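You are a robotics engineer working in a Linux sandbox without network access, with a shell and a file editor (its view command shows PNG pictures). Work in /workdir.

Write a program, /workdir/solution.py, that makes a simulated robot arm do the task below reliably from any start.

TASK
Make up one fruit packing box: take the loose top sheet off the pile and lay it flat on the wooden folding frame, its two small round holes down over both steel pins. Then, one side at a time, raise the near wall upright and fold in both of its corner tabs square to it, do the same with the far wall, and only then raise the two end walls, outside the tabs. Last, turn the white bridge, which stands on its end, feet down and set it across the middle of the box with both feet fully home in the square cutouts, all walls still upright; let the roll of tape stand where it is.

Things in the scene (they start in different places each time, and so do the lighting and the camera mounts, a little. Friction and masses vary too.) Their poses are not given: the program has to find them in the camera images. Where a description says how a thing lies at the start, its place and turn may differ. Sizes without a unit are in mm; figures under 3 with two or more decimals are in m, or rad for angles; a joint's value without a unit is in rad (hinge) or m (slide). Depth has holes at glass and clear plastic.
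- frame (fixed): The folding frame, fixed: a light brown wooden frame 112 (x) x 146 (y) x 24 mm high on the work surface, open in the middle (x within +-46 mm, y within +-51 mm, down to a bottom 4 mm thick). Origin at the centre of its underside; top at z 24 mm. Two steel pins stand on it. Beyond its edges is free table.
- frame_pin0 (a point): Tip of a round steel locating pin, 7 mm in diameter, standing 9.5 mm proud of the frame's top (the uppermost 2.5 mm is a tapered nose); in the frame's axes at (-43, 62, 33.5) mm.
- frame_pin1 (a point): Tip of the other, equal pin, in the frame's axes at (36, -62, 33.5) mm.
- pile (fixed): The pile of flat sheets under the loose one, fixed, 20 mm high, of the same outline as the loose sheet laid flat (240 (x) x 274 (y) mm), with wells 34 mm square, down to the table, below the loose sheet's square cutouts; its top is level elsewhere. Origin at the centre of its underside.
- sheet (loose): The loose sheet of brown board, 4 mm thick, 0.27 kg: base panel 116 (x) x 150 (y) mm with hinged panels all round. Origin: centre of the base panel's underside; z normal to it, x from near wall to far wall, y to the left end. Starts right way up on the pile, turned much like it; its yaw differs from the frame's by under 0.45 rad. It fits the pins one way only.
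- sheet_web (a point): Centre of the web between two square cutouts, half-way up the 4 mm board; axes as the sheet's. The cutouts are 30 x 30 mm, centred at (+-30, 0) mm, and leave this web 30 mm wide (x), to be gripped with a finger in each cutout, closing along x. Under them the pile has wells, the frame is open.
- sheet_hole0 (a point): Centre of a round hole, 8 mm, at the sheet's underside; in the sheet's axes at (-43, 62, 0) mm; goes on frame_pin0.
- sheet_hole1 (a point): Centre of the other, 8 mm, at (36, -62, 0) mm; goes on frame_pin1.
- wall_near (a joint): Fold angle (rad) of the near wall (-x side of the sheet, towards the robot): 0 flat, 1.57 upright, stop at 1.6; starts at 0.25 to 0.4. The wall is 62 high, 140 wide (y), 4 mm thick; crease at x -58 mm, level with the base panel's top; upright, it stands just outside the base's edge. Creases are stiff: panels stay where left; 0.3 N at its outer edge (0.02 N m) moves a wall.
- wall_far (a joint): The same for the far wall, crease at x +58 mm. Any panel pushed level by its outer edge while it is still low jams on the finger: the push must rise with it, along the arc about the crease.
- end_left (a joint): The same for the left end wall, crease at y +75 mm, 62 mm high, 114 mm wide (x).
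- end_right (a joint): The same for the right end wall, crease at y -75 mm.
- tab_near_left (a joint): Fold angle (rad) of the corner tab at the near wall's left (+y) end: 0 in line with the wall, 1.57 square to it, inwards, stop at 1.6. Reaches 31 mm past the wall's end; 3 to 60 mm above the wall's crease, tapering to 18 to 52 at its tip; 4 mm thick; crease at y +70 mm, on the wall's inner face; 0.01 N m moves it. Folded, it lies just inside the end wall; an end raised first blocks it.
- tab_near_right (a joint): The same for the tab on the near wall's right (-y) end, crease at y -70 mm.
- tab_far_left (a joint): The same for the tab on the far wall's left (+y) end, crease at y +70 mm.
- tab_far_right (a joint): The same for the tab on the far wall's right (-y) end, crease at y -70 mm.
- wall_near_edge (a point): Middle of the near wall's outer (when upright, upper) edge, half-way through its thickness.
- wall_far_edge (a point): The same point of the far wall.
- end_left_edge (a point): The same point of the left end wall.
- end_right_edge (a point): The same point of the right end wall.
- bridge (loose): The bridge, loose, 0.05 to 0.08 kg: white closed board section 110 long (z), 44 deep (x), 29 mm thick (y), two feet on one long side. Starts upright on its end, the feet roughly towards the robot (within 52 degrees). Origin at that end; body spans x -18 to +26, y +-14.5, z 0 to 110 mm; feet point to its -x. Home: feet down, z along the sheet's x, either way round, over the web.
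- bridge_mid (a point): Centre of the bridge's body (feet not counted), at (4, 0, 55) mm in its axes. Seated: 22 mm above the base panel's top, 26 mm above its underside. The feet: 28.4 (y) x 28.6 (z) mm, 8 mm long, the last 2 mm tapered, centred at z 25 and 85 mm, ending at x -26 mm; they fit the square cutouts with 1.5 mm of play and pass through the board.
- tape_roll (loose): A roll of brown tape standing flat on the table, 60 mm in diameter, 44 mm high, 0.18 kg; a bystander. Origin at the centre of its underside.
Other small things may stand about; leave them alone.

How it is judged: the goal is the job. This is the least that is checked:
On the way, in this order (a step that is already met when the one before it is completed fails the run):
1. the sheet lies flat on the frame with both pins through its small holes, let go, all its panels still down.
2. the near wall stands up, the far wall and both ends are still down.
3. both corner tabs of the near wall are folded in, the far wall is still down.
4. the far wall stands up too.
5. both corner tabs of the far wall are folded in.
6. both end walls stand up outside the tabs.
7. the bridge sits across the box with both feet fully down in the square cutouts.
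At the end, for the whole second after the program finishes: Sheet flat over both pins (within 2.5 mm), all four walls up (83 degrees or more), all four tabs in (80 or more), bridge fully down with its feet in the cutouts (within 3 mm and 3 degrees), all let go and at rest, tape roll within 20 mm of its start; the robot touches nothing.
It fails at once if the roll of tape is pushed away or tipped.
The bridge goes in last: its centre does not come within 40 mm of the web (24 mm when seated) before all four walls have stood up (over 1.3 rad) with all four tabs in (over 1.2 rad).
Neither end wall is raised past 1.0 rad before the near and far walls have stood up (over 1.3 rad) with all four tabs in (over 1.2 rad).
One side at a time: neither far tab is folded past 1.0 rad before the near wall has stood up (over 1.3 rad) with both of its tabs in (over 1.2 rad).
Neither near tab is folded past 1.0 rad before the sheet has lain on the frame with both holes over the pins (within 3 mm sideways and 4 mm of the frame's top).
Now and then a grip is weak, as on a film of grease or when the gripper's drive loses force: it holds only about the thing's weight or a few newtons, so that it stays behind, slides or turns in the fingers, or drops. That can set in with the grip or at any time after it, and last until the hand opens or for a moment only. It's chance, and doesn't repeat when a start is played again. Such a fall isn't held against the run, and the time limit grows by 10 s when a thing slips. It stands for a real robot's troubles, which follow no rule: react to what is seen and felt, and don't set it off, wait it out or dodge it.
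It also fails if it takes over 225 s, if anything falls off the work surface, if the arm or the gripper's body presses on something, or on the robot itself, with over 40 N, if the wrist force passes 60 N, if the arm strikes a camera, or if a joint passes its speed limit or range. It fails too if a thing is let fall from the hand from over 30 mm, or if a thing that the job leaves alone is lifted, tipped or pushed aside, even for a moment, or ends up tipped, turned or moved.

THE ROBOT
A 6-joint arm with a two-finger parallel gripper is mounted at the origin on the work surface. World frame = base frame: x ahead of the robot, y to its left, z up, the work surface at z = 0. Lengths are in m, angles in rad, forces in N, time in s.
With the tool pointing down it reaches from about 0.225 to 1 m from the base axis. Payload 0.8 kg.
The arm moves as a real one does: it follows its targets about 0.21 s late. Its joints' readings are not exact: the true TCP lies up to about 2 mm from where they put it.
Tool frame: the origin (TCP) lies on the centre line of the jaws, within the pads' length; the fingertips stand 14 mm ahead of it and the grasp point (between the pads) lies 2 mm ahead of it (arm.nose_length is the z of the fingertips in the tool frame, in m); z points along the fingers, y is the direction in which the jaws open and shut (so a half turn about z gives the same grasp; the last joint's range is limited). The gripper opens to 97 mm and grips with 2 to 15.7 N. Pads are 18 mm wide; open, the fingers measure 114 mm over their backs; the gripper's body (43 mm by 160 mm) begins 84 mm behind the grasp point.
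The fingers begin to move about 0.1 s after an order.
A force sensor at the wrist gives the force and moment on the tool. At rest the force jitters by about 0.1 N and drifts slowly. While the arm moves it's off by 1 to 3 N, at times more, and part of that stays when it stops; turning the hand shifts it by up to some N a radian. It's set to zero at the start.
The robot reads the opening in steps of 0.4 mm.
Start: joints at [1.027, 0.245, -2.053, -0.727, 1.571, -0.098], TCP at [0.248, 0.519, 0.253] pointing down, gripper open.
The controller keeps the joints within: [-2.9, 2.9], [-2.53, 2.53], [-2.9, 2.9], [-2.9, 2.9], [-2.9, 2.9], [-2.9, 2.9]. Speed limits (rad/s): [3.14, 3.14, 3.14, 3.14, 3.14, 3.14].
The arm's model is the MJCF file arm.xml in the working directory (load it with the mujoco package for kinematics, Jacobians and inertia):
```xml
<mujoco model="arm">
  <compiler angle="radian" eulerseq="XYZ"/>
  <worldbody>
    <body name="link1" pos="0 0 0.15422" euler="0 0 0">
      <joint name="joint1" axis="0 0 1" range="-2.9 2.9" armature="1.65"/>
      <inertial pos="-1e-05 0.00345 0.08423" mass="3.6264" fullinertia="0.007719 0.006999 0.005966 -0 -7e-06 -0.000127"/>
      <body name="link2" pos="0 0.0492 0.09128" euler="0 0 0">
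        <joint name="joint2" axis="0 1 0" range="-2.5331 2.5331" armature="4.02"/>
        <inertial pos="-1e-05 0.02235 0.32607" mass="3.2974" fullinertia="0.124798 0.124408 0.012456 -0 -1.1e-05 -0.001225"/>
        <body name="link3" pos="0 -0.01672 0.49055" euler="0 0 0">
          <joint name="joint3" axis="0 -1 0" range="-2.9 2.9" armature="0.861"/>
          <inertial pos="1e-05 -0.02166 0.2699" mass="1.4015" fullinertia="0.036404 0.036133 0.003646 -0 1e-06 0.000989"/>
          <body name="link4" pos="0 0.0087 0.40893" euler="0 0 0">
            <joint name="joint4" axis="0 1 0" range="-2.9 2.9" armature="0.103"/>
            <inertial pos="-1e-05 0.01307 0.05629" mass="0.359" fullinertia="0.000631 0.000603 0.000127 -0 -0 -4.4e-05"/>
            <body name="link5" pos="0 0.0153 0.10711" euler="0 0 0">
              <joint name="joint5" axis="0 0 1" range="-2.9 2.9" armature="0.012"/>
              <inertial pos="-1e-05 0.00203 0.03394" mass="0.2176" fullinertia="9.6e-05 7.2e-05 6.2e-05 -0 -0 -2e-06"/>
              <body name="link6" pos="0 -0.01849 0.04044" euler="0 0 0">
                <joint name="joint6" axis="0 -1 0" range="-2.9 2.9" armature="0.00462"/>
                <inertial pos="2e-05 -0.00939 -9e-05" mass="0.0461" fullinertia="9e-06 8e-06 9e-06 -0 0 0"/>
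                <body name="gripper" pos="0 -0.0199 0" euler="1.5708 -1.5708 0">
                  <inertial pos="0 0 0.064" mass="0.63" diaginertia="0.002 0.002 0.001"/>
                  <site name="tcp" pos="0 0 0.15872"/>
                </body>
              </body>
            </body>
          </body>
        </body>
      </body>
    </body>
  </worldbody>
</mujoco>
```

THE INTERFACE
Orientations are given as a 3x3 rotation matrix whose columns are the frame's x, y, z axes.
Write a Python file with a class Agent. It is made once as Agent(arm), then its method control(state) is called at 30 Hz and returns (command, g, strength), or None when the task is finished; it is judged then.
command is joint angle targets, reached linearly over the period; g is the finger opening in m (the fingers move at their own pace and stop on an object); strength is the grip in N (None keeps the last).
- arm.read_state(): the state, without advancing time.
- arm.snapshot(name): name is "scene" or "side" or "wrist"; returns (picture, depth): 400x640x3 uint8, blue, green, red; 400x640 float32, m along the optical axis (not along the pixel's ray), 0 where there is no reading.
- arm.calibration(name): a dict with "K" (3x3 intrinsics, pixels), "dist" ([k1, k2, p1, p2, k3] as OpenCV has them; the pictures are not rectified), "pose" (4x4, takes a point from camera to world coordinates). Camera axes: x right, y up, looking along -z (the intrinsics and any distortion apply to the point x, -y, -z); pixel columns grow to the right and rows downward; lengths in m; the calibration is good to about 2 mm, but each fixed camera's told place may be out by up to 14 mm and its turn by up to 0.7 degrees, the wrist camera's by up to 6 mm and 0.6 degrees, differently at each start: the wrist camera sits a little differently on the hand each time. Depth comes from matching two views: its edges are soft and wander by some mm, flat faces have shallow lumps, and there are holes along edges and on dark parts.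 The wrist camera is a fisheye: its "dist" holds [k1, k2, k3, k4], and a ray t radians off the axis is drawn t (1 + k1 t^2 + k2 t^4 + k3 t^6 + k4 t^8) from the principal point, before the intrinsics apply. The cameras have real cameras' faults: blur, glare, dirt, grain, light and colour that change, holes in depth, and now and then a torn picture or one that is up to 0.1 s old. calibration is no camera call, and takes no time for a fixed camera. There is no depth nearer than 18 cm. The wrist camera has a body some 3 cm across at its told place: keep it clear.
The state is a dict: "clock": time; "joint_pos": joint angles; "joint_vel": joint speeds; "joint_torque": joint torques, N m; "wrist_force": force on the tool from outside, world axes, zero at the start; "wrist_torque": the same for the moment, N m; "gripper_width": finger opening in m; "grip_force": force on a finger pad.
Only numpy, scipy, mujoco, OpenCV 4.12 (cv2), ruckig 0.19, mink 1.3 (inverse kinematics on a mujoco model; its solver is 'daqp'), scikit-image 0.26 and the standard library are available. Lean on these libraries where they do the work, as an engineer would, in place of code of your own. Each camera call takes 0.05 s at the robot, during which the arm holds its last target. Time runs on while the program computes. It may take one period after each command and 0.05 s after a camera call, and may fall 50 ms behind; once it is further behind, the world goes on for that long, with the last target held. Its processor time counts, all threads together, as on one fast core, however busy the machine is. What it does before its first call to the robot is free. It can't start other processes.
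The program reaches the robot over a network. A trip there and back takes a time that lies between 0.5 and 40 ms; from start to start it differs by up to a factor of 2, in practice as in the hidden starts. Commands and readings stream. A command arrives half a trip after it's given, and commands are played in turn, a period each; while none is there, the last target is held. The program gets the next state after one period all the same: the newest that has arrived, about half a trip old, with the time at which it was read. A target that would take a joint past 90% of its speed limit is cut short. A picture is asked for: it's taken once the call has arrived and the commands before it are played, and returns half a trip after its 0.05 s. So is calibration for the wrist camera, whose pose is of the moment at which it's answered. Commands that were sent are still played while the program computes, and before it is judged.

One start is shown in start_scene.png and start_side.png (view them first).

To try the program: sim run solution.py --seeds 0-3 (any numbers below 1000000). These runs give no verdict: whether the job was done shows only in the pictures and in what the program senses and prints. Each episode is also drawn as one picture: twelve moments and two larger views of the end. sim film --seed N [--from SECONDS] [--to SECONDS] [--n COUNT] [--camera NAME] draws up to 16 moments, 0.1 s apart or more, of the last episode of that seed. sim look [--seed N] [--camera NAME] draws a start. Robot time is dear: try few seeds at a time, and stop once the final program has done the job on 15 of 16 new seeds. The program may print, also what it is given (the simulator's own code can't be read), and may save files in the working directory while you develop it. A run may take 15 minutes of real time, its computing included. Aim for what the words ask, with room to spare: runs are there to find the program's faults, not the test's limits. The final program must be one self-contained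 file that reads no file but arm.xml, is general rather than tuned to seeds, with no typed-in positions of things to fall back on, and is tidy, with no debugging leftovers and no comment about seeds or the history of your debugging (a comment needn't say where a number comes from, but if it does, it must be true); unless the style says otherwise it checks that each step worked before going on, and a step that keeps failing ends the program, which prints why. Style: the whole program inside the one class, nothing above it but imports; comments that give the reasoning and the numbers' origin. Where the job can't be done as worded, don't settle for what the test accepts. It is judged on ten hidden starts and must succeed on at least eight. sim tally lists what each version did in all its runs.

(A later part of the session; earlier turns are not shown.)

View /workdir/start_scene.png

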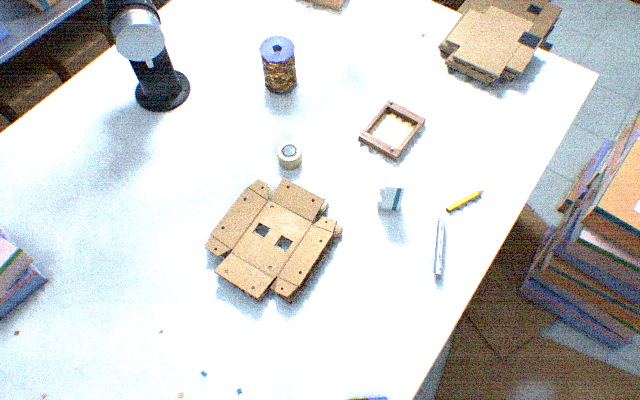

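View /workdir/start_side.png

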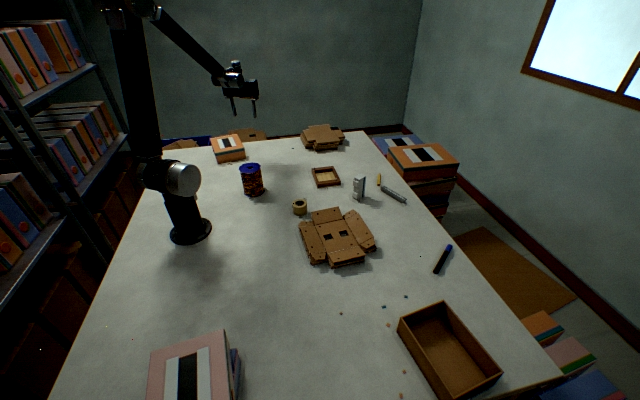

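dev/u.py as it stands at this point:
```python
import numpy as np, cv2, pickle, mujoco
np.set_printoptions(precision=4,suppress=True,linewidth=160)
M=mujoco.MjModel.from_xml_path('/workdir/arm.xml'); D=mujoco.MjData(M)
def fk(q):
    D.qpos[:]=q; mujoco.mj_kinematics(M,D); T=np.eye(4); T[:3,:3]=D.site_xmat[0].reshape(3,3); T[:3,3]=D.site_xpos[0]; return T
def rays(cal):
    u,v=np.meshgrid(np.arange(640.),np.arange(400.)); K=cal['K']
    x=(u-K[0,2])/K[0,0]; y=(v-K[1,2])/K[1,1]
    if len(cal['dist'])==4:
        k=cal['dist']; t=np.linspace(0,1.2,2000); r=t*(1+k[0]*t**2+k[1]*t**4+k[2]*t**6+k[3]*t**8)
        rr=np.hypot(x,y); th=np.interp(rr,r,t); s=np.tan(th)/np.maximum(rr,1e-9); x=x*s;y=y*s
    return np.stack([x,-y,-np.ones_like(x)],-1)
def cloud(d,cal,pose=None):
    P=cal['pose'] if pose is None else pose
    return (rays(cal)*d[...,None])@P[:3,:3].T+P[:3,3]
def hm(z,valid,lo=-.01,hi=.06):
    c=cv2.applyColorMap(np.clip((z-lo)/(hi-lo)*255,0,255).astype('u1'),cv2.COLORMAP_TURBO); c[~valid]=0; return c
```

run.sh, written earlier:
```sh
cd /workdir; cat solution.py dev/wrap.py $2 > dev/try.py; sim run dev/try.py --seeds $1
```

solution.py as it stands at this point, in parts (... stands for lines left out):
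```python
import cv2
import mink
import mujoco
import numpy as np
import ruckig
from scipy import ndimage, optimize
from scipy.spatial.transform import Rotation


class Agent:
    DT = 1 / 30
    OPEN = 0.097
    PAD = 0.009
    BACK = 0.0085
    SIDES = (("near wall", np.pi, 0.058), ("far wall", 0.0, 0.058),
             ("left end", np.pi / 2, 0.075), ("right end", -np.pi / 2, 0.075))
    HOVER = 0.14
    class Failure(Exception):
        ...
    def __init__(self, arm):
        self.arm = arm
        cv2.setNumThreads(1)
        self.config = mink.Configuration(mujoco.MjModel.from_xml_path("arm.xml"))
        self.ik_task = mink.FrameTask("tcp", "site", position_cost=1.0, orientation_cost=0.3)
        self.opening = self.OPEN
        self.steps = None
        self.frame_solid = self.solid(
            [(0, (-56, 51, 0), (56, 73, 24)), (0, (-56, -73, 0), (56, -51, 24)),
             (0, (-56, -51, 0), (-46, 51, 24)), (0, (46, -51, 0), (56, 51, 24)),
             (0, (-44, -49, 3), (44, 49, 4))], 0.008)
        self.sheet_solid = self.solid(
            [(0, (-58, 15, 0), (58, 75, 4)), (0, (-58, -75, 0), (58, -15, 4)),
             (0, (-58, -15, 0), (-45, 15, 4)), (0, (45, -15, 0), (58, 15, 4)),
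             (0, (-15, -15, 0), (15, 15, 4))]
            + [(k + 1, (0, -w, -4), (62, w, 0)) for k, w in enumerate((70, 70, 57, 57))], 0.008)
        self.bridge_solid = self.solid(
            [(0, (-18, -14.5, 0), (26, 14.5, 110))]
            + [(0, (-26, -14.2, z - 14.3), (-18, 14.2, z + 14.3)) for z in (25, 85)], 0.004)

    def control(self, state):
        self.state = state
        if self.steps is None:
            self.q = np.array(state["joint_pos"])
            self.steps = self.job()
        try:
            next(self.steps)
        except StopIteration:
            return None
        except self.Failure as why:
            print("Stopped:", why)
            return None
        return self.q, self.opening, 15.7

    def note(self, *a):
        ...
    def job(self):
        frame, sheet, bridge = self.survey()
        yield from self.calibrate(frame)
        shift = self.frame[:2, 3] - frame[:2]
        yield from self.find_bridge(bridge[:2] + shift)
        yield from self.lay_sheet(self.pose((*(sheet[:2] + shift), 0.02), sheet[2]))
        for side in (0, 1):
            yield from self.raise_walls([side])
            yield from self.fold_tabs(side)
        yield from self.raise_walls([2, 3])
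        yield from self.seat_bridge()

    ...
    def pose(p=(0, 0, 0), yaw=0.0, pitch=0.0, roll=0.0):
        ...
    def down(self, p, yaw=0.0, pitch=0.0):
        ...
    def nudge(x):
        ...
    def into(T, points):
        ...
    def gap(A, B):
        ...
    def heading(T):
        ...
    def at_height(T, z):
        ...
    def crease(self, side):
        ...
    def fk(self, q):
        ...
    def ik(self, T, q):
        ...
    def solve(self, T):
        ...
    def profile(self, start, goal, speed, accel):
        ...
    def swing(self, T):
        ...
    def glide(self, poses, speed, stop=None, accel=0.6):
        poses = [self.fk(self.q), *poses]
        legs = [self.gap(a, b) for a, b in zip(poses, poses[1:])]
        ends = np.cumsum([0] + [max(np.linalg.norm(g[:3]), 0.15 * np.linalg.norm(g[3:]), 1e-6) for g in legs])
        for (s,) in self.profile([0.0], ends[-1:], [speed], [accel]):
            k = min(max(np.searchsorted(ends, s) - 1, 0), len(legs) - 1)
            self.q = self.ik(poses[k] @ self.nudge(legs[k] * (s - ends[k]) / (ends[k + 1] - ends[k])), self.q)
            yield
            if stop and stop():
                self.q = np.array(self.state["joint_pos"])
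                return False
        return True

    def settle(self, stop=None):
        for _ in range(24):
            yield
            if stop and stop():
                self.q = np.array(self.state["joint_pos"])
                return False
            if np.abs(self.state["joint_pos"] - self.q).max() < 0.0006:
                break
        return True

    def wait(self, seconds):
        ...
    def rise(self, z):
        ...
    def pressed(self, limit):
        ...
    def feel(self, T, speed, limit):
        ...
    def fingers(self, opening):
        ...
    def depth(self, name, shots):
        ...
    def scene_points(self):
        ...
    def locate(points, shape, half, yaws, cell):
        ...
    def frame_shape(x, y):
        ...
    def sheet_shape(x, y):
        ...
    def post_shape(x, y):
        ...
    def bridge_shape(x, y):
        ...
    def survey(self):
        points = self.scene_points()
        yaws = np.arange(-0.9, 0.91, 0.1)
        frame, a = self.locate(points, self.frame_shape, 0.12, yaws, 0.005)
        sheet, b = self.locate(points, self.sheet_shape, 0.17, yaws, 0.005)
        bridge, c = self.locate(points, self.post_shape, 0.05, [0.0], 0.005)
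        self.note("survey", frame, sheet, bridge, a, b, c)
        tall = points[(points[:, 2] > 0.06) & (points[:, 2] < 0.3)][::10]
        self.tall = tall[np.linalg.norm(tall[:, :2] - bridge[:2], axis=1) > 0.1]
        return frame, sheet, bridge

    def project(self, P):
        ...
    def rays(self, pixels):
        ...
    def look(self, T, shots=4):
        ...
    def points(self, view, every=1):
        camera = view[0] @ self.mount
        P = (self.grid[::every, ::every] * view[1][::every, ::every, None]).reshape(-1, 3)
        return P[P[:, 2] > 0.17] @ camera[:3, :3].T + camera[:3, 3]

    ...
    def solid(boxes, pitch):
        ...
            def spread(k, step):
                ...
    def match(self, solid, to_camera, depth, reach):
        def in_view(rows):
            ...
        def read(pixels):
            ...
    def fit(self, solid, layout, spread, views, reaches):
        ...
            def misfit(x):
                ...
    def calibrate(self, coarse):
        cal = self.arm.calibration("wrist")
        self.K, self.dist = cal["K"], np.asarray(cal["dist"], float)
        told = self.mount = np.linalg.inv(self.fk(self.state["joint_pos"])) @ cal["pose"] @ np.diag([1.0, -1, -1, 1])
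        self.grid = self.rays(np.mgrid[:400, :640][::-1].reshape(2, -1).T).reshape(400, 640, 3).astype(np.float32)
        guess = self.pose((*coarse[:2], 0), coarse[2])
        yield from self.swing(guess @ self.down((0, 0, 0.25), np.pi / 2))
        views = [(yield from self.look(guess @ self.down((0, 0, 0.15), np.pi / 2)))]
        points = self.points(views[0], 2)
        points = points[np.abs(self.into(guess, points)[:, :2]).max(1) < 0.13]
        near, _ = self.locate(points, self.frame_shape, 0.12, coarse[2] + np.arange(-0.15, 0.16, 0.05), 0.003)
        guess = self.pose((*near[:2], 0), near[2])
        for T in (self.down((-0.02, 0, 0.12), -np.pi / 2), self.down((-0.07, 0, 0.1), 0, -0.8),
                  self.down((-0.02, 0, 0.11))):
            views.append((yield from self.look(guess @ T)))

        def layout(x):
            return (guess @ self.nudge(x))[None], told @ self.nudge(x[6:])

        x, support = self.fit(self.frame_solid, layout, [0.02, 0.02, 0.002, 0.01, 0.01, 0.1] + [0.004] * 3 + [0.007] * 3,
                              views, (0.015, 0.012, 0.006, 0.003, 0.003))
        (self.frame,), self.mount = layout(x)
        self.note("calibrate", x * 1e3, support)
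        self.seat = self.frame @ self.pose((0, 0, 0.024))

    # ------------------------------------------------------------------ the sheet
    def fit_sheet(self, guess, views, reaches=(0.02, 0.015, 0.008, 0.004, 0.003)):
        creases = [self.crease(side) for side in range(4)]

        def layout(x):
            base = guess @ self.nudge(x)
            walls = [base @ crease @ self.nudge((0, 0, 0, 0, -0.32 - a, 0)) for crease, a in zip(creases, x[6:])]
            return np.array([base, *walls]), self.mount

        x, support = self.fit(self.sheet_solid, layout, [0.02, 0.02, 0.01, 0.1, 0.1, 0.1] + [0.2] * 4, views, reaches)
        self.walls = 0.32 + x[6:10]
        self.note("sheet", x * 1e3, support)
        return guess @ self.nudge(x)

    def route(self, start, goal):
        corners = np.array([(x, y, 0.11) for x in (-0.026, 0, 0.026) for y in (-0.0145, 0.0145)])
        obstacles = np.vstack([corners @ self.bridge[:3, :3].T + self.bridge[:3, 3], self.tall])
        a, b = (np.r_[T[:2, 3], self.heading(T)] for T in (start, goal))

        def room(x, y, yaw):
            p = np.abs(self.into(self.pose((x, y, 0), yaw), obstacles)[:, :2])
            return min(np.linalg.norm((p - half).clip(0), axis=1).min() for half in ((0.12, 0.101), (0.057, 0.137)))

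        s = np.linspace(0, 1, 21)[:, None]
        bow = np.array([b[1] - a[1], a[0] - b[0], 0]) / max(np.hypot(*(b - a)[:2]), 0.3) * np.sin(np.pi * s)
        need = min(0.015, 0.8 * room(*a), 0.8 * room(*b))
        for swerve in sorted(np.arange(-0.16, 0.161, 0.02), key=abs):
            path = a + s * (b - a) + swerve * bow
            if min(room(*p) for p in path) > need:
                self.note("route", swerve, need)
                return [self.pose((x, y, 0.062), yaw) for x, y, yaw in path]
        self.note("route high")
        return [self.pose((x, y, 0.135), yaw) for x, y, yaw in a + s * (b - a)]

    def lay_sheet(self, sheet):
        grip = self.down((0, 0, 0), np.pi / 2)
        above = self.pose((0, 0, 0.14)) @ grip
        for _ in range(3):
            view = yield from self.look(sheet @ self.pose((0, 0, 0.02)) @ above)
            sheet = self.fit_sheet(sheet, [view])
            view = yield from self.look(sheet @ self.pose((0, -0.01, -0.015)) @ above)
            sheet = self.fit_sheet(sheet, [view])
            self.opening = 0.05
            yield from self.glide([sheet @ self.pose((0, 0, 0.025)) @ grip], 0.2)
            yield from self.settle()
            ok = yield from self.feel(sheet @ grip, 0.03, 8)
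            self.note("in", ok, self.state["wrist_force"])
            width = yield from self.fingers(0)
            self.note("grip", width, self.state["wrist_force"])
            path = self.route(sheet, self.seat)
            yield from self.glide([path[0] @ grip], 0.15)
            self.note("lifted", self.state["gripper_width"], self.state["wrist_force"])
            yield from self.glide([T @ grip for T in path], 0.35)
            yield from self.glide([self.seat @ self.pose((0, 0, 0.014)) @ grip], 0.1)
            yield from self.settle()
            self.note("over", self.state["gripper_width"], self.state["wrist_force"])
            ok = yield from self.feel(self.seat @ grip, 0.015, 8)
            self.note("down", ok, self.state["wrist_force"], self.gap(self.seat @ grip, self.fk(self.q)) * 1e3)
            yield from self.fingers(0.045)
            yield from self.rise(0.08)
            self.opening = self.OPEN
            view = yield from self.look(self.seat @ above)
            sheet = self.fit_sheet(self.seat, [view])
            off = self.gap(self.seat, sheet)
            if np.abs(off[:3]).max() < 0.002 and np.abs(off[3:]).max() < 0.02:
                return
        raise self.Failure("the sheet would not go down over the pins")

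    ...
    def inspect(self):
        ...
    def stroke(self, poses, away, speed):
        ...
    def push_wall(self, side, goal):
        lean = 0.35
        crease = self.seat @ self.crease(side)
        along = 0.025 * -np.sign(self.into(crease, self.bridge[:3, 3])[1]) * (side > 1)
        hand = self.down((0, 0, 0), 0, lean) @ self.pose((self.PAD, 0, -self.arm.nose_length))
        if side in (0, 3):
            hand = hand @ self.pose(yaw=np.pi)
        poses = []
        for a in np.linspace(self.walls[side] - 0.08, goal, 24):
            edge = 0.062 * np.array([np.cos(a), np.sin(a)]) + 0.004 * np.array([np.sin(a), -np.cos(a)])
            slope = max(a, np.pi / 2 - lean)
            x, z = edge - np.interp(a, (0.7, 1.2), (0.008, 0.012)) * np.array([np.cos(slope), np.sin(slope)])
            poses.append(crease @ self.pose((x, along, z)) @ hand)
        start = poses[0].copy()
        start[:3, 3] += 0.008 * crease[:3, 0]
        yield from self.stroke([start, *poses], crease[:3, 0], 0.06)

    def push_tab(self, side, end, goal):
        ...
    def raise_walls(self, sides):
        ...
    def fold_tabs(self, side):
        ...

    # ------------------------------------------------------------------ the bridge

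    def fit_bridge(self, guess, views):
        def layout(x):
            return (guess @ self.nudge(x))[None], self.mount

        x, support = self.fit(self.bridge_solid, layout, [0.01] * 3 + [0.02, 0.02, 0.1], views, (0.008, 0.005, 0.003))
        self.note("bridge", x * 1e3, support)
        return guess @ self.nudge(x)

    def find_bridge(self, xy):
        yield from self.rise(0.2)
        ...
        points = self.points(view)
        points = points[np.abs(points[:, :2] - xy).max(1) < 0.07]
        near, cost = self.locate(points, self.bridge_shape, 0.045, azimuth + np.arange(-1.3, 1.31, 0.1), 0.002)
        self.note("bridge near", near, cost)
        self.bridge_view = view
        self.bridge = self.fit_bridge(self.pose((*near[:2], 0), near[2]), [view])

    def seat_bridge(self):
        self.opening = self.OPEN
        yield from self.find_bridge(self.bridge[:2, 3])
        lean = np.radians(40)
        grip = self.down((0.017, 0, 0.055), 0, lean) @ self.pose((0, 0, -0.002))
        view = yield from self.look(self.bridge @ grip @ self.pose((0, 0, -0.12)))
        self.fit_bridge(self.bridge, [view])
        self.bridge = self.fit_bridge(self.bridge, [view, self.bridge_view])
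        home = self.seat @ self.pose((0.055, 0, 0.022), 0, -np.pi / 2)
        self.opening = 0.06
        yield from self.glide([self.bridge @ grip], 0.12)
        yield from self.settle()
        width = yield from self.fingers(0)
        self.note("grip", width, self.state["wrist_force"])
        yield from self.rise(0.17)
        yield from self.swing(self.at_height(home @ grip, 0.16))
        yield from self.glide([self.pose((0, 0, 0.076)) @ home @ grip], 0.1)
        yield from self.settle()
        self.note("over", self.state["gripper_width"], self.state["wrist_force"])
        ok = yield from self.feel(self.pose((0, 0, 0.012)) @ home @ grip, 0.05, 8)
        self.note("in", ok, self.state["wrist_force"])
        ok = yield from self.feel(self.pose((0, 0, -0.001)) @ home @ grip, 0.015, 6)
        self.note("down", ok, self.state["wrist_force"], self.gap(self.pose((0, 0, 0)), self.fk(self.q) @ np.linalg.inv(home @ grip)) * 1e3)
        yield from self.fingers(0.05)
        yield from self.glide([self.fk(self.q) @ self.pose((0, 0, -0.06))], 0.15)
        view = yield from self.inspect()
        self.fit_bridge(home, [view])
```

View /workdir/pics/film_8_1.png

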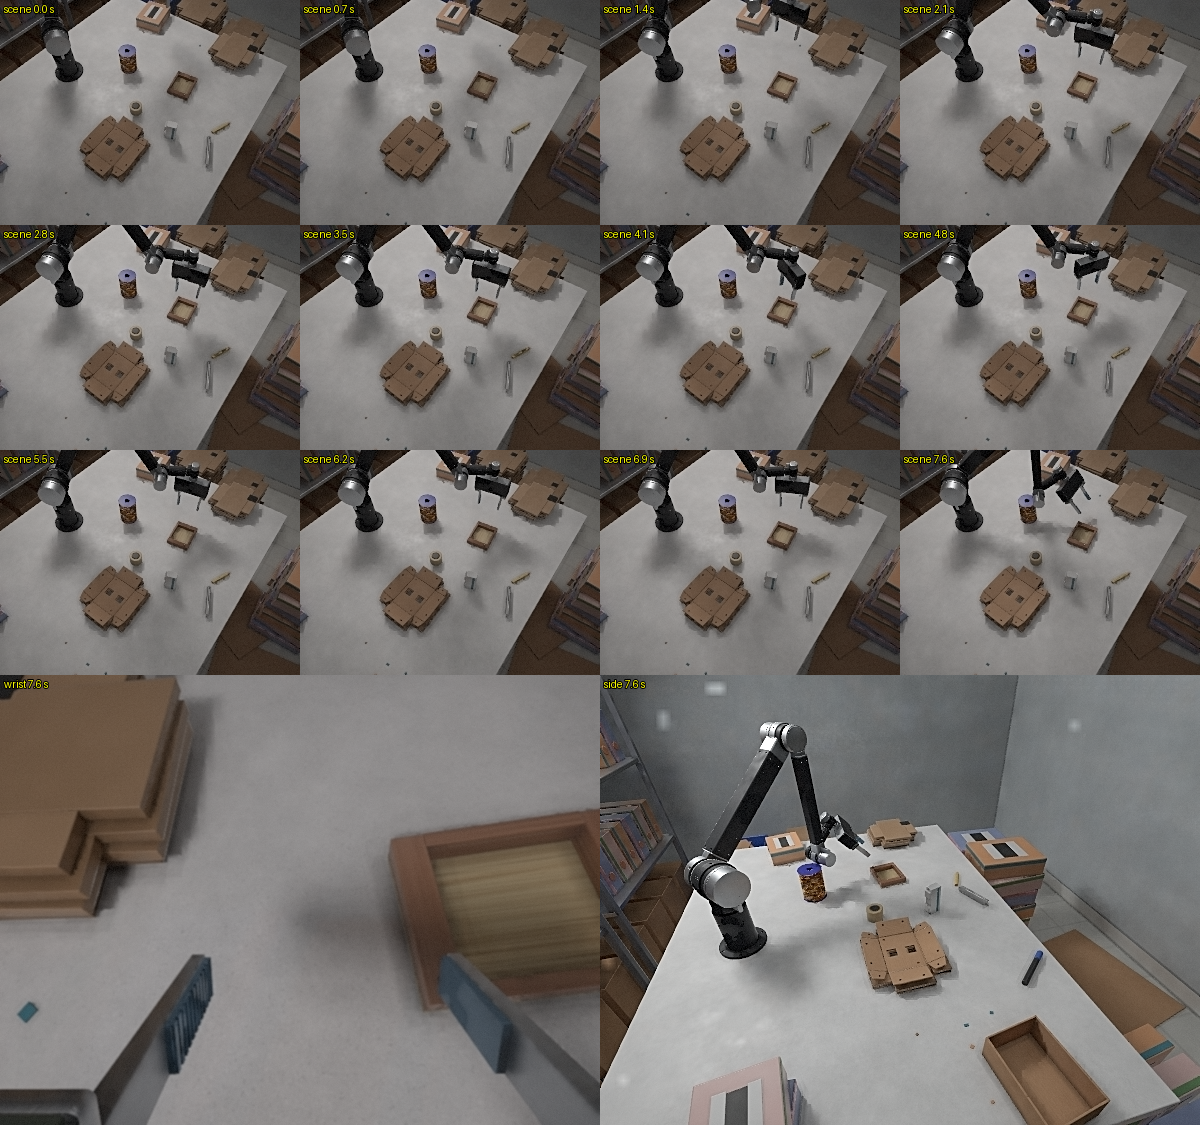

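```bash
cd /workdir/dev; cat > t.py <<'E'
from u import *
import os,time,sys; os.chdir('..'); sys.path.insert(0,'.')
from solution import Agent
class A:
    nose_length=.014
    def __init__(s,o): s.o=o; s.i=0
    def calibration(s,n): return s.o[n+'_cal']
    def snapshot(s,n): s.i+=1; return s.o[n][s.i%3]
for k in range(4):
    a=Agent(A(pickle.load(open(f'dev/data/p0_{k}.pkl','rb')))); print(a.survey())
    P=a.scene_points(); P=P[(np.hypot(P[:,0]-.25,P[:,1]-.2)<.08)&(P[:,2]>.09)]; z=np.percentile(P[:,2],80); Q=P[P[:,2]>z-.008]; print(z,Q.min(0),Q.max(0))
g=a.pose((.558,.278,0),.2)
def j4(T):
    q=a.solve(T)
    if q is None: return None
    a.fk(q); return q,a.config.data.xpos[4].copy()
print(j4(g@a.down((-.07,0,.1),0,-.8)))
for l in (0,.15,.35): print(l,j4(g@a.down((-.135,0,.04),0,-l)))
E
python t.py
```

```bash
cd /workdir; sim film --seed 1 --from 7.2 --to 7.6 --n 4 --camera side
```

```text
(array([0.5575, 0.2475, 0.1   ]), array([ 0.4925, -0.2125, -0.2   ]), array([0.4825, 0.0325, 0.    ]))
0.12679578379648326 [0.1967 0.1673 0.1188] [0.2858 0.2504 0.1334]
(array([ 0.5525, -0.2275, -0.1   ]), array([ 0.4975,  0.1975, -0.3   ]), array([0.7025, 0.0575, 0.    ]))
0.12676075014719299 [0.1959 0.1829 0.1188] [0.2863 0.2622 0.1306]
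(array([0.5575, 0.2775, 0.2   ]), array([ 0.4975, -0.1975, -0.    ]), array([0.6625, 0.0075, 0.    ]))
0.12714545528282845 [0.1981 0.1759 0.1192] [0.287  0.2593 0.1321]
(array([ 0.5425, -0.2525, -0.2   ]), array([0.5375, 0.1975, 0.1   ]), array([ 0.4425, -0.0275,  0.    ]))
0.12625443921623555 [0.1966 0.1736 0.1183] [0.2798 0.2552 0.1321]
(array([ 0.4582,  0.9427, -2.402 , -2.557 ,  1.3866,  0.182 ]), array([0.2638, 0.176 , 0.1332]))
0 (array([ 0.4186,  0.6285, -2.378 , -1.4357,  1.5708,  0.2185]), array([0.2971, 0.1772, 0.2371]))
0.15 (array([ 0.4324,  0.6948, -2.4393, -1.7093,  1.5364,  0.2298]), array([0.2707, 0.1703, 0.2134]))
0.35 (array([ 0.4529,  0.8246, -2.4942, -2.0876,  1.4849,  0.2382]), array([0.2411, 0.1631, 0.176 ]))
```

```text
picture: /workdir/pics/part_0_1.png
```

```bash
cd /workdir; python - <<'E'
s=open('solution.py').read()
s=s.replace("""self.down((-0.07, 0, 0.1), 0, -0.8),
                  self.down((-0.02, 0, 0.11))):""","""self.down((0.06, 0, 0.13), 0, 0.6),
                  self.down((-0.02, 0, 0.11))):""")
s=s.replace("lean = 0.35","lean = 0.22")
s=s.replace("""np.interp(a, (0.7, 1.2), (0.008, 0.012))""","""np.interp(a, (0.2, 0.7, 1.2), (0.011, 0.007, 0.012))""")
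s=s.replace("""        tall = points[(points[:, 2] > 0.06) & (points[:, 2] < 0.3)][::10]
        self.tall = tall[np.linalg.norm(tall[:, :2] - bridge[:2], axis=1) > 0.1]
""","""        things = points[(points[:, 2] > 0.009) & (points[:, 2] < 0.3)][::5]
        self.things = things[np.linalg.norm(things[:, :2] - bridge[:2], axis=1) > 0.06]
""")
s=s.replace("self.bridge[:3, 3], self.tall])","self.bridge[:3, 3], self.things[self.things[:, 2] > 0.075]])")
s=s.replace("""        yield from self.find_bridge(bridge[:2] + shift)
""","""        self.things[:, :2] += shift
        yield from self.find_bridge(bridge[:2] + shift)
""")
s=s.replace("""            yield from self.glide([T @ grip for T in path], 0.35)
""","""            yield from self.glide([T @ grip for T in path], 0.35)
            yield from self.settle()
            self.depth("wrist", 3)
""")
s=s[:s.index("    def seat_bridge")]+'''    def free_spot(self, xy):
        spots = xy + np.mgrid[-15:16, -15:16].reshape(2, -1).T * 0.01
        room = cKDTree(self.things[:, :2]).query(spots)[0]
        return spots[np.argmax(room.clip(0, 0.095) - 0.1 * np.linalg.norm(spots - xy, axis=1))]

    def lying(self, xy, yaw):
        return self.pose((*xy, 0.026), yaw) @ self.pose((0.055, 0, 0), 0, -np.pi / 2)

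    def seat_bridge(self):
        self.opening = self.OPEN
        yield from self.find_bridge(self.bridge[:2, 3])
        lean = np.radians(40)
        grip = self.down((0.008, 0, 0.06), 0, lean) @ self.pose((0, 0, -0.002))
        spot = self.free_spot(self.bridge[:2, 3])
        rest = self.lying(spot, np.arctan2(spot[1], spot[0]) + 1.7 * np.sign(self.frame[1, 3] - spot[1]))
        self.note("spot", spot, self.bridge[:2, 3])
        self.opening = 0.06
        yield from self.swing(self.bridge @ grip @ self.pose((0, 0, -0.11)))
        yield from self.glide([self.bridge @ grip], 0.12)
        yield from self.settle()
        width = yield from self.fingers(0)
        self.note("grip", width, self.state["wrist_force"])
        yield from self.rise(0.1)
        yield from self.glide([self.at_height(rest @ grip, 0.1)], 0.2)
        yield from self.glide([self.pose((0, 0, 0.008)) @ rest @ grip], 0.12)
        yield from self.settle()
        ok = yield from self.feel(self.pose((0, 0, -0.002)) @ rest @ grip, 0.015, 4)
        self.note("rest", ok, self.state["gripper_width"], self.state["wrist_force"], (self.fk(self.q) - rest @ grip)[2, 3])
        yield from self.fingers(0.06)
        yield from self.glide([self.fk(self.q) @ self.pose((0, 0, -0.07))], 0.2)
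        self.opening = self.OPEN
        grip = self.pose((0.012, 0, 0.055), 0, np.pi / 2) @ self.down((0, 0, 0))
        view = yield from self.look(rest @ grip @ self.pose((-0.04, 0, -0.09)))
        self.bridge = self.fit_bridge(rest, [view])
        home = self.seat @ self.pose((0.055, 0, 0.022), 0, -np.pi / 2)
        self.opening = 0.055
        yield from self.glide([self.bridge @ grip @ self.pose((0, 0, -0.04)), self.bridge @ grip], 0.12)
        yield from self.settle()
        width = yield from self.fingers(0)
        self.note("grip", width, self.state["wrist_force"])
        yield from self.rise(0.145)
        yield from self.swing(self.at_height(home @ grip, 0.145))
        yield from self.settle()
        self.depth("wrist", 3)
        yield from self.glide([self.pose((0, 0, 0.074)) @ home @ grip], 0.1)
        yield from self.settle()
        self.note("over", self.state["gripper_width"], self.state["wrist_force"])
        ok = yield from self.feel(self.pose((0, 0, 0.012)) @ home @ grip, 0.05, 8)
        self.note("in", ok, self.state["wrist_force"])
        ok = yield from self.feel(self.pose((0, 0, -0.002)) @ home @ grip, 0.015, 5)
        self.note("down", ok, self.state["wrist_force"], self.gap(home @ grip, self.fk(self.q)) * 1e3)
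        yield from self.fingers(0.05)
        view = yield from self.inspect()
        self.fit_bridge(home, [view])
'''
s=s.replace("from scipy.spatial.transform","from scipy.spatial import cKDTree\nfrom scipy.spatial.transform")
s=s.replace("[0.01] * 3 + [0.02, 0.02, 0.1], views, (0.008, 0.005, 0.003))","[0.01] * 3 + [0.1] * 3, views, (0.008, 0.005, 0.003))")
open('solution.py','w').write(s)
E
sed -i "s/'tall'/'things'/" dev/wrap.py; time bash dev/run.sh 1
```

```text
seed 1: ran (60.63 s, 0.62 s of it while the program computed)
  peaks (forces smoothed over 0.04 s; joint_speed as a share of its limit): {'wrist_N': 43.86, 'joint_speed': 0.76}
  printed:
       0.0 survey [0.558 0.278 0.2  ] [ 0.498 -0.197 -0.   ] [0.663 0.008 0.   ] 0.0068547097 0.009886757 0.01477785
      10.7 calibrate [  0.431   4.583  -1.686 -15.702   1.001  32.508  -2.708  -1.986  -2.018  -0.781  29.623 -52.41    0.393] [134.5  30.5]
      13.6 bridge near [0.59  0.068 0.595] 0.06907087
      13.6 bridge [0. 0. 0. 0. 0. 0. 0.] [0. 0.]
      15.8 sheet [   5.689   -6.614   11.511  126.763   23.931  -43.368  353.3   -233.351 -421.385 -157.482    0.442] [179.  19.]
      17.5 sheet [  -0.694  -20.546    2.14     0.895   -8.359    1.452   99.826 -257.433 -418.404 -146.491    0.802] [173.  25.]
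      20.3 in False [-6.87  -0.306 14.191]
      21.1 grip 0.000357 [ 3.307  0.09  20.929]
      21.1 route high
      22.1 lifted 0.000357 [2.147 0.267 0.014]
      26.8 over 0.000357 [0.752 1.124 0.126]
      28.6 down True [0.799 1.019 0.097] [-0. -0. -0. -0.  0.  0.]
      31.3 sheet [  10.13     1.181   -7.122  -99.362   -8.604  -14.93  -125.046    0.      -0.    -803.491   -1.216] [64. 53.]
      32.7 sheet [  -1.252   60.605   -9.932  111.999    2.826   13.155 -320.166 -320.942 -320.109 -278.628    0.015] [624.   0.]
      34.4 sheet [   4.131   -1.307    0.075    1.792   -7.115   -9.309 -320.133 -317.42  -319.947   84.409   -0.698] [564.  44.]
      37.0 in False [-10.43   -8.351  27.052]
      37.7 grip 0.000357 [-4.608  0.163  8.957]
      37.7 route -8.326672684688674e-17 0.015
      38.4 lifted 0.000357 [0.329 1.751 0.383]
      41.1 over 0.000357 [0.754 1.052 0.186]
      42.4 down True [0.577 1.137 0.283] [-0. -0. -0. -0.  0.  0.]
      45.1 sheet [  10.069    1.113   -6.89   -96.006   -8.292  -11.879   -0.       0.       0.    -803.728   -1.203] [62. 51.]
      46.6 sheet [   1.061   50.308  -11.49   108.924    4.572  -38.14  -320.424 -320.041 -319.806 -266.927   -0.012] [610.   0.]
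      48.3 sheet [   0.361    9.476   -0.008    0.614   -6.824   43.264 -318.274 -319.565 -317.341  107.613   -0.604] [551.  47.]
      50.9 in False [-10.776  -9.219  30.051]
      51.6 grip 0.000357 [-5.953 -0.501 10.203]
      51.6 route -8.326672684688674e-17 0.015
      52.3 lifted 0.000357 [0.817 1.259 1.134]
      55.0 over 0.000357 [0.851 1.292 0.24 ]
      56.3 down True [0.742 1.314 0.133] [-0. -0. -0. -0.  0.  0.]
      59.0 sheet [   9.661    0.361  -11.539 -164.708  -12.352   -9.136 -260.598 -104.976  -89.8   -536.206   -1.187] [145.  78.]
    Stopped: the sheet would not go down over the pins
    dev/data/r_525_394.pkl
seed 1 drawn, picture: /workdir/pics/film_9_1.png
1 run

real	0m51.305s
user	0m0.026s
sys	0m0.004s
```

```bash
cd /workdir/dev; cat > L.py <<'E'
from u import *
import os,time,sys; os.chdir('/workdir'); sys.path.insert(0,'.')
from solution import Agent
class A: nose_length=.014
def load(n):
    o=pickle.load(open(f'dev/data/r_{n}.pkl','rb')); a=Agent(A()); a.note=lambda *x:print(*x)
    for k in ('frame','mount','K','dist','bridge','seat','things'): setattr(a,k,o.get(k))
    a.grid=a.rays(np.mgrid[:400,:640][::-1].reshape(2,-1).T).reshape(400,640,3).astype('f4')
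    V=[]
    for t,name,q,d in o['shots']:
        d=d.astype('f4')/2e4; d[d==0]=np.nan
        if name=='wrist': V.append((a.fk(q),d))
    return o,a,V
def show(a,V,lo=-.005,hi=.1,cols=3):
    ims=[]
    for v in V:
        C=v[0]@a.mount; z=(a.grid*v[1][...,None])@C[2,:3]+C[2,3]; ims.append(hm(np.nan_to_num(z),np.isfinite(z),lo,hi))
    while len(ims)%cols: ims.append(ims[0]*0)
    cv2.imwrite('dev/a.png',np.vstack([np.hstack(ims[i:i+cols]) for i in range(0,len(ims),cols)]))
E
cat > t.py <<'E'
from L import *
o,a,V=load('525_394'); 
for v in V[:5]: print(v[0][:3,3])
show(a,V[:6])
E
python t.py
```

View /workdir/dev/a.png

```text
[0.5577 0.2776 0.1503]
[0.5061 0.3856 0.1199]
[0.5847 0.4017 0.1301]
[0.5064 0.3858 0.11  ]
[0.5814 0.1146 0.19  ]
```

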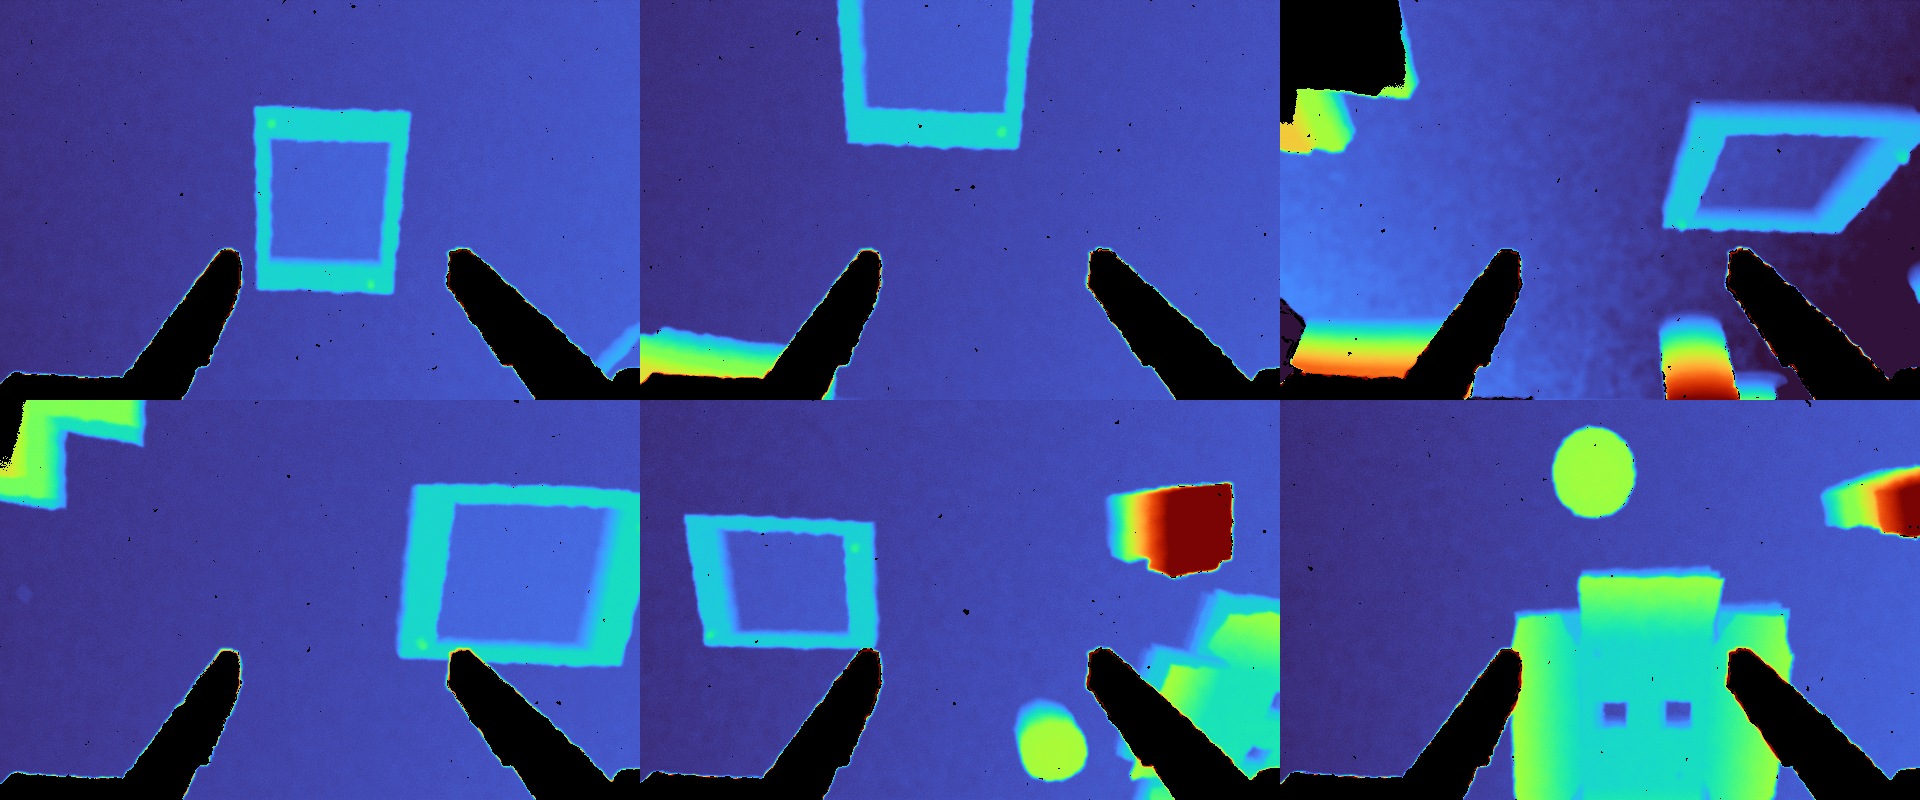

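```bash
cd /workdir; python - <<'E'
s=open('solution.py').read()
s=s.replace("""        P = (self.grid[::every, ::every] * view[1][::every, ::every, None]).reshape(-1, 3)
        return P[P[:, 2] > 0.17] @ camera[:3, :3].T + camera[:3, 3]
""","""        blind = cv2.morphologyEx(np.isnan(view[1]).astype(np.uint8), cv2.MORPH_OPEN, np.ones((9, 9)))
        depth = np.where(cv2.dilate(blind, np.ones((11, 11))), np.nan, view[1])
        P = (self.grid[::every, ::every] * depth[::every, ::every, None]).reshape(-1, 3)
        return P[P[:, 2] > 0] @ camera[:3, :3].T + camera[:3, 3]
""")
s=s.replace("""        self.note("calibrate", x * 1e3, support)
""","""        self.note("calibrate", x * 1e3, support)
        if support[1] < 50:
            raise self.Failure("the frame is not where the scene camera showed it")
""")
s=s.replace("""        self.note("sheet", x * 1e3, support)
""","""        self.note("sheet", x * 1e3, support)
        if support[1] < 60:
            raise self.Failure("no sheet")
""")
open('solution.py','w').write(s)
E
cd dev; cat > t.py <<'E'
from L import *
o,a,V=load('525_394'); 
a.mount=a.mount@np.linalg.inv(a.nudge(np.array([-2.708,-1.986,-2.018,-0.781,29.623,-52.41])/1e3))
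g=a.pose((.558,.278,0),.2)
p=a.points(V[0],2); p=p[np.abs(a.into(g,p)[:,:2]).max(1)<.13]; print(p[:,2].max())
print(a.locate(p,a.frame_shape,.12,.2+np.arange(-.15,.16,.05),.003))
p=a.points(V[4]); p=p[np.abs(p[:,:2]-(.663,.008)).max(1)<.07]
print(a.locate(p,a.bridge_shape,.045,np.arange(-1.3,1.31,.1),.002))
L=o['log']; i=np.searchsorted(L[:,0],19.6)
for r in L[i:i+50]: print(round(r[0],2),a.fk(r[1:7])[2,3].round(4),a.fk(r[7:13])[2,3].round(4),r[13:16],r[19:22])
E
python t.py
```

```text
0.0346662135481135
(array([0.5513, 0.269 , 0.15  ]), np.float32(0.005229729))
(array([0.657, 0.   , 0.4  ]), np.float32(0.044758506))
19.6 0.056 0.052 [0.6869 0.2842 0.0339] [0.05 0.   0.05]
19.63 0.0559 0.051 [ 0.5678  0.2438 -0.1138] [0.05 0.   0.05]
19.67 0.0557 0.05 [0.1801 0.262  0.0789] [0.05 0.   0.05]
19.7 0.0554 0.049 [ 0.2105 -0.0699  0.2947] [0.05 0.   0.05]
19.73 0.0549 0.048 [ 0.4264  0.1452 -0.0251] [0.05 0.   0.05]
19.77 0.0543 0.0471 [ 0.9178 -0.0543 -0.1371] [0.05 0.   0.05]
19.8 0.0535 0.0461 [ 1.3194 -0.2277  0.0308] [0.05 0.   0.05]
19.83 0.0527 0.0451 [ 1.1277  0.2309 -0.0216] [0.05 0.   0.05]
19.87 0.0518 0.0441 [ 0.8124  0.2275 -0.2588] [0.05 0.   0.05]
19.9 0.0508 0.0431 [ 0.4391  0.6383 -0.1835] [0.05 0.   0.05]
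19.93 0.0498 0.0421 [ 0.3939  0.2324 -0.2596] [0.05 0.   0.05]
19.97 0.0488 0.0411 [0.7119 0.7456 0.1096] [0.05 0.   0.05]
20.0 0.0479 0.0401 [ 0.3713  0.4327 -0.0586] [0.05 0.   0.05]
20.03 0.0469 0.0391 [ 0.1267  0.4567 -0.1283] [0.05 0.   0.05]
20.07 0.0459 0.0381 [-0.337   0.1816  0.2524] [0.05 0.   0.05]
20.1 0.0449 0.0371 [ 0.2271  0.8893 -0.6232] [0.05 0.   0.05]
20.13 0.044 0.0361 [-0.0772  1.0213  1.    ] [0.05   0.3128 0.05  ]
20.17 0.043 0.0352 [0.5221 0.978  0.9804] [0.05  0.314 0.05 ]
20.2 0.0421 0.0342 [0.4599 1.5643 1.2322] [0.05   0.3244 0.05  ]
20.23 0.0411 0.0332 [0.7011 1.6188 0.8408] [0.05   0.3437 0.05  ]
20.27 0.0401 0.0322 [1.2437 1.2522 0.4746] [0.05   0.4001 0.05  ]
20.3 0.0393 0.0315 [-1.2637 -0.2559  3.2068] [0.05   1.8574 0.05  ]
20.33 0.0386 0.0386 [-6.8697 -0.3062 14.1908] [0.05   7.2266 0.    ]
20.37 0.0382 0.0386 [-12.9554  -0.3214  25.7641] [ 0.05   12.8891  0.    ]
20.4 0.038 0.0386 [-16.8617   0.0551  34.028 ] [ 0.05   17.1905  0.    ]
20.43 0.0378 0.0386 [-19.1249   0.8827  40.8839] [ 0.05   20.7654  0.    ]
20.47 0.0378 0.0386 [-16.5018  -0.307   37.2132] [ 0.05   18.7329  0.    ]
20.5 0.0379 0.0386 [ 1.518 -2.212 20.087] [ 0.0482 10.2103  0.    ]
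20.53 0.038 0.0386 [ 3.3869 -0.4093 17.634 ] [0.045  8.5407 0.    ]
20.57 0.0381 0.0386 [ 3.1142 -0.1755 16.9315] [0.0411 8.5741 0.    ]
20.6 0.0381 0.0386 [ 4.1818 -0.0368 15.3825] [0.0364 7.8495 0.    ]
20.63 0.0381 0.0386 [ 4.335   0.0927 15.5203] [0.0318 7.7181 0.    ]
20.67 0.0381 0.0386 [ 4.2251 -0.0439 16.7971] [0.0268 8.3063 0.    ]
20.7 0.0381 0.0386 [ 3.8266  0.0474 18.3829] [0.0221 9.2684 0.    ]
20.73 0.0381 0.0386 [ 3.5333 -0.1322 18.9373] [0.0171 9.487  0.    ]
20.77 0.038 0.0386 [ 2.3752 -0.0118 20.5839] [ 0.0121 10.3     0.    ]
20.8 0.038 0.0386 [ 1.9709 -0.128  21.3399] [ 0.0071 10.7372  0.    ]
20.83 0.038 0.0386 [ 1.4321 -0.1915 22.5002] [ 0.0036 11.3482  0.    ]
20.87 0.038 0.0386 [ 2.3202 -0.2111 21.4615] [ 0.0018 10.595   0.    ]
20.9 0.038 0.0386 [ 1.6165 -0.1415 22.0588] [ 0.0011 11.0918  0.    ]
20.93 0.038 0.0386 [ 1.5858  0.0984 22.1966] [ 0.0007 11.1299  0.    ]
20.97 0.038 0.0386 [ 3.3544 -0.0417 20.7375] [ 0.0004 10.3873  0.    ]
21.0 0.038 0.0386 [ 3.2758 -0.0463 20.8947] [ 0.0004 10.4384  0.    ]
21.03 0.038 0.0386 [ 3.219   0.0127 20.8354] [ 0.0004 10.4544  0.    ]
21.07 0.038 0.0386 [ 3.3073  0.0901 20.9291] [ 0.0004 10.4552  0.    ]
21.1 0.038 0.0389 [ 3.2949 -0.0646 20.8878] [ 0.0004 10.4508  0.    ]
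21.13 0.038 0.0396 [ 3.3262  0.0187 20.9386] [ 0.0004 10.452   0.    ]
21.17 0.038 0.0409 [ 3.3044  0.0447 20.9774] [ 0.0004 10.4554  0.    ]
21.2 0.038 0.0429 [ 3.3593  0.0533 20.9303] [ 0.0004 10.4554  0.    ]
21.23 0.038 0.0456 [ 3.3085  0.1005 20.8543] [ 0.0004 10.4542  0.    ]
```

```bash
cd /workdir; python - <<'E'
s=open('solution.py').read()
s=s.replace("""self.q = np.array(self.state["joint_pos"])
                return False""","""self.q = self.recent[0]
                return False""")
s=s.replace("""        self.state = state
""","""        self.state = state
        self.recent = [*self.recent[-3:], np.array(state["joint_pos"])]
""")
s=s.replace("        self.steps = None\n        self.frame_s","        self.steps = None\n        self.recent = []\n        self.frame_s")
s=s.replace("self.feel(sheet @ grip, 0.03, 8)","self.feel(sheet @ grip, 0.02, 5)").replace("(0, 0, 0.025)) @ grip], 0.2","(0, 0, 0.022)) @ grip], 0.2")
s=s.replace("""        self.note("bridge", x * 1e3, support)
""","""        self.note("bridge", x * 1e3, support)
        if support[0] < 30:
            raise self.Failure("no bridge")
""")
open('solution.py','w').write(s)
E
time bash dev/run.sh 1
```

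```text
seed 1: stopped at 48.75 s: the program stopped with an error, or used up its computing time (48.75 s, 0.53 s of it while the program computed)
  peaks (forces smoothed over 0.04 s; joint_speed as a share of its limit): {'wrist_N': 21.66, 'joint_speed': 0.76}
  printed:
    numpy/linalg/_linalg.py:2431: RuntimeWarning: invalid value encountered in det
      r = _umath_linalg.det(a, signature=signature)
    Traceback (most recent call last):
      File "/workdir/dev/try.py", line 670, in control
        try: r=super().control(st)
               ~~~~~~~~~~~~~~~^^^^
      File "/workdir/dev/try.py", line 51, in control
        next(self.steps)
        ~~~~^^^^^^^^^^^^
      File "/workdir/dev/try.py", line 70, in job
        yield from self.raise_walls([side])
      File "/workdir/dev/try.py", line 560, in raise_walls
        yield from self.push_wall(side, goal)
      File "/workdir/dev/try.py", line 539, in push_wall
        yield from self.stroke([start, *poses], crease[:3, 0], 0.06)
      File "/workdir/dev/try.py", line 514, in stroke
        yield from self.swing(self.at_height(poses[0], self.HOVER))
      File "/workdir/dev/try.py", line 151, in swing
        goal = self.solve(T)
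      File "/workdir/dev/try.py", line 136, in solve
        return q if np.abs(self.gap(T, self.fk(q))).max() < 1e-3 else None
                           ~~~~~~~~^^^^^^^^^^^^^^^
      File "/workdir/dev/try.py", line 99, in gap
        return np.r_[D[:3, 3], Rotation.from_matrix(D[:3, :3]).as_rotvec()]
                               ~~~~~~~~~~~~~~~~~~~~^^^^^^^^^^^
      File "scipy/spatial/transform/_rotation.pyx", line 1159, in scipy.spatial.transform._rotation.Rotation.from_matrix
    numpy.linalg.LinAlgError: SVD did not converge
       0.0 survey [0.558 0.278 0.2  ] [ 0.498 -0.197 -0.   ] [0.663 0.008 0.   ] 0.0068547097 0.009886757 0.01477785
      10.8 calibrate [ 4.647  2.031  0.378  1.128 -1.475  7.824  4.568 -1.801 -0.259  1.49   0.859  7.036 -0.129] [276.5 156.5]
      13.6 bridge near [ 0.659 -0.007  0.405] 0.037559126
      13.6 bridge [  0.093   0.053   0.502   2.087   6.433 -39.937  -0.039] [66. 23.]
      16.2 sheet [  0.259   1.863   0.698  -1.62   -2.084  -7.733  45.076 -26.338  -2.538 -54.517  -0.117] [692. 184.]
      17.7 sheet [ -0.037  -0.002  -0.1     0.606   0.661  -0.3    44.617 -26.379  -7.856 -53.952  -0.084] [658. 186.]
      21.8 in True [0.576 0.596 0.115]
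      22.2 grip 0.029631 [ 5.299  2.868 -2.973]
      22.2 route -0.06000000000000005 0.015
      22.9 lifted 0.029274 [ 0.854  1.331 -2.273]
      27.2 over 0.029274 [ 0.86   0.766 -2.497]
      28.4 down False [-4.37  -2.347  5.874] [ 0.133  0.028 -1.795 -0.15  -0.048  0.013]
      30.9 sheet [  0.144   0.391   0.154  -1.542  -0.072  -0.73   34.702 -32.522  -0.882 -53.542  -0.167] [679. 228.]
      37.8 inspect [90.229    nan 17.444 14.09 ] {(0, -1): -0.1, (0, 1): -0.1}
      48.5 inspect [92.794    nan 17.473 14.287] {(0, -1): 91.2, (0, 1): 93.4}
    dev/data/r_554_273.pkl
seed 1 drawn, picture: /workdir/pics/film_10_1.png
1 run

real	0m40.277s
user	0m0.027s
sys	0m0.004s
```

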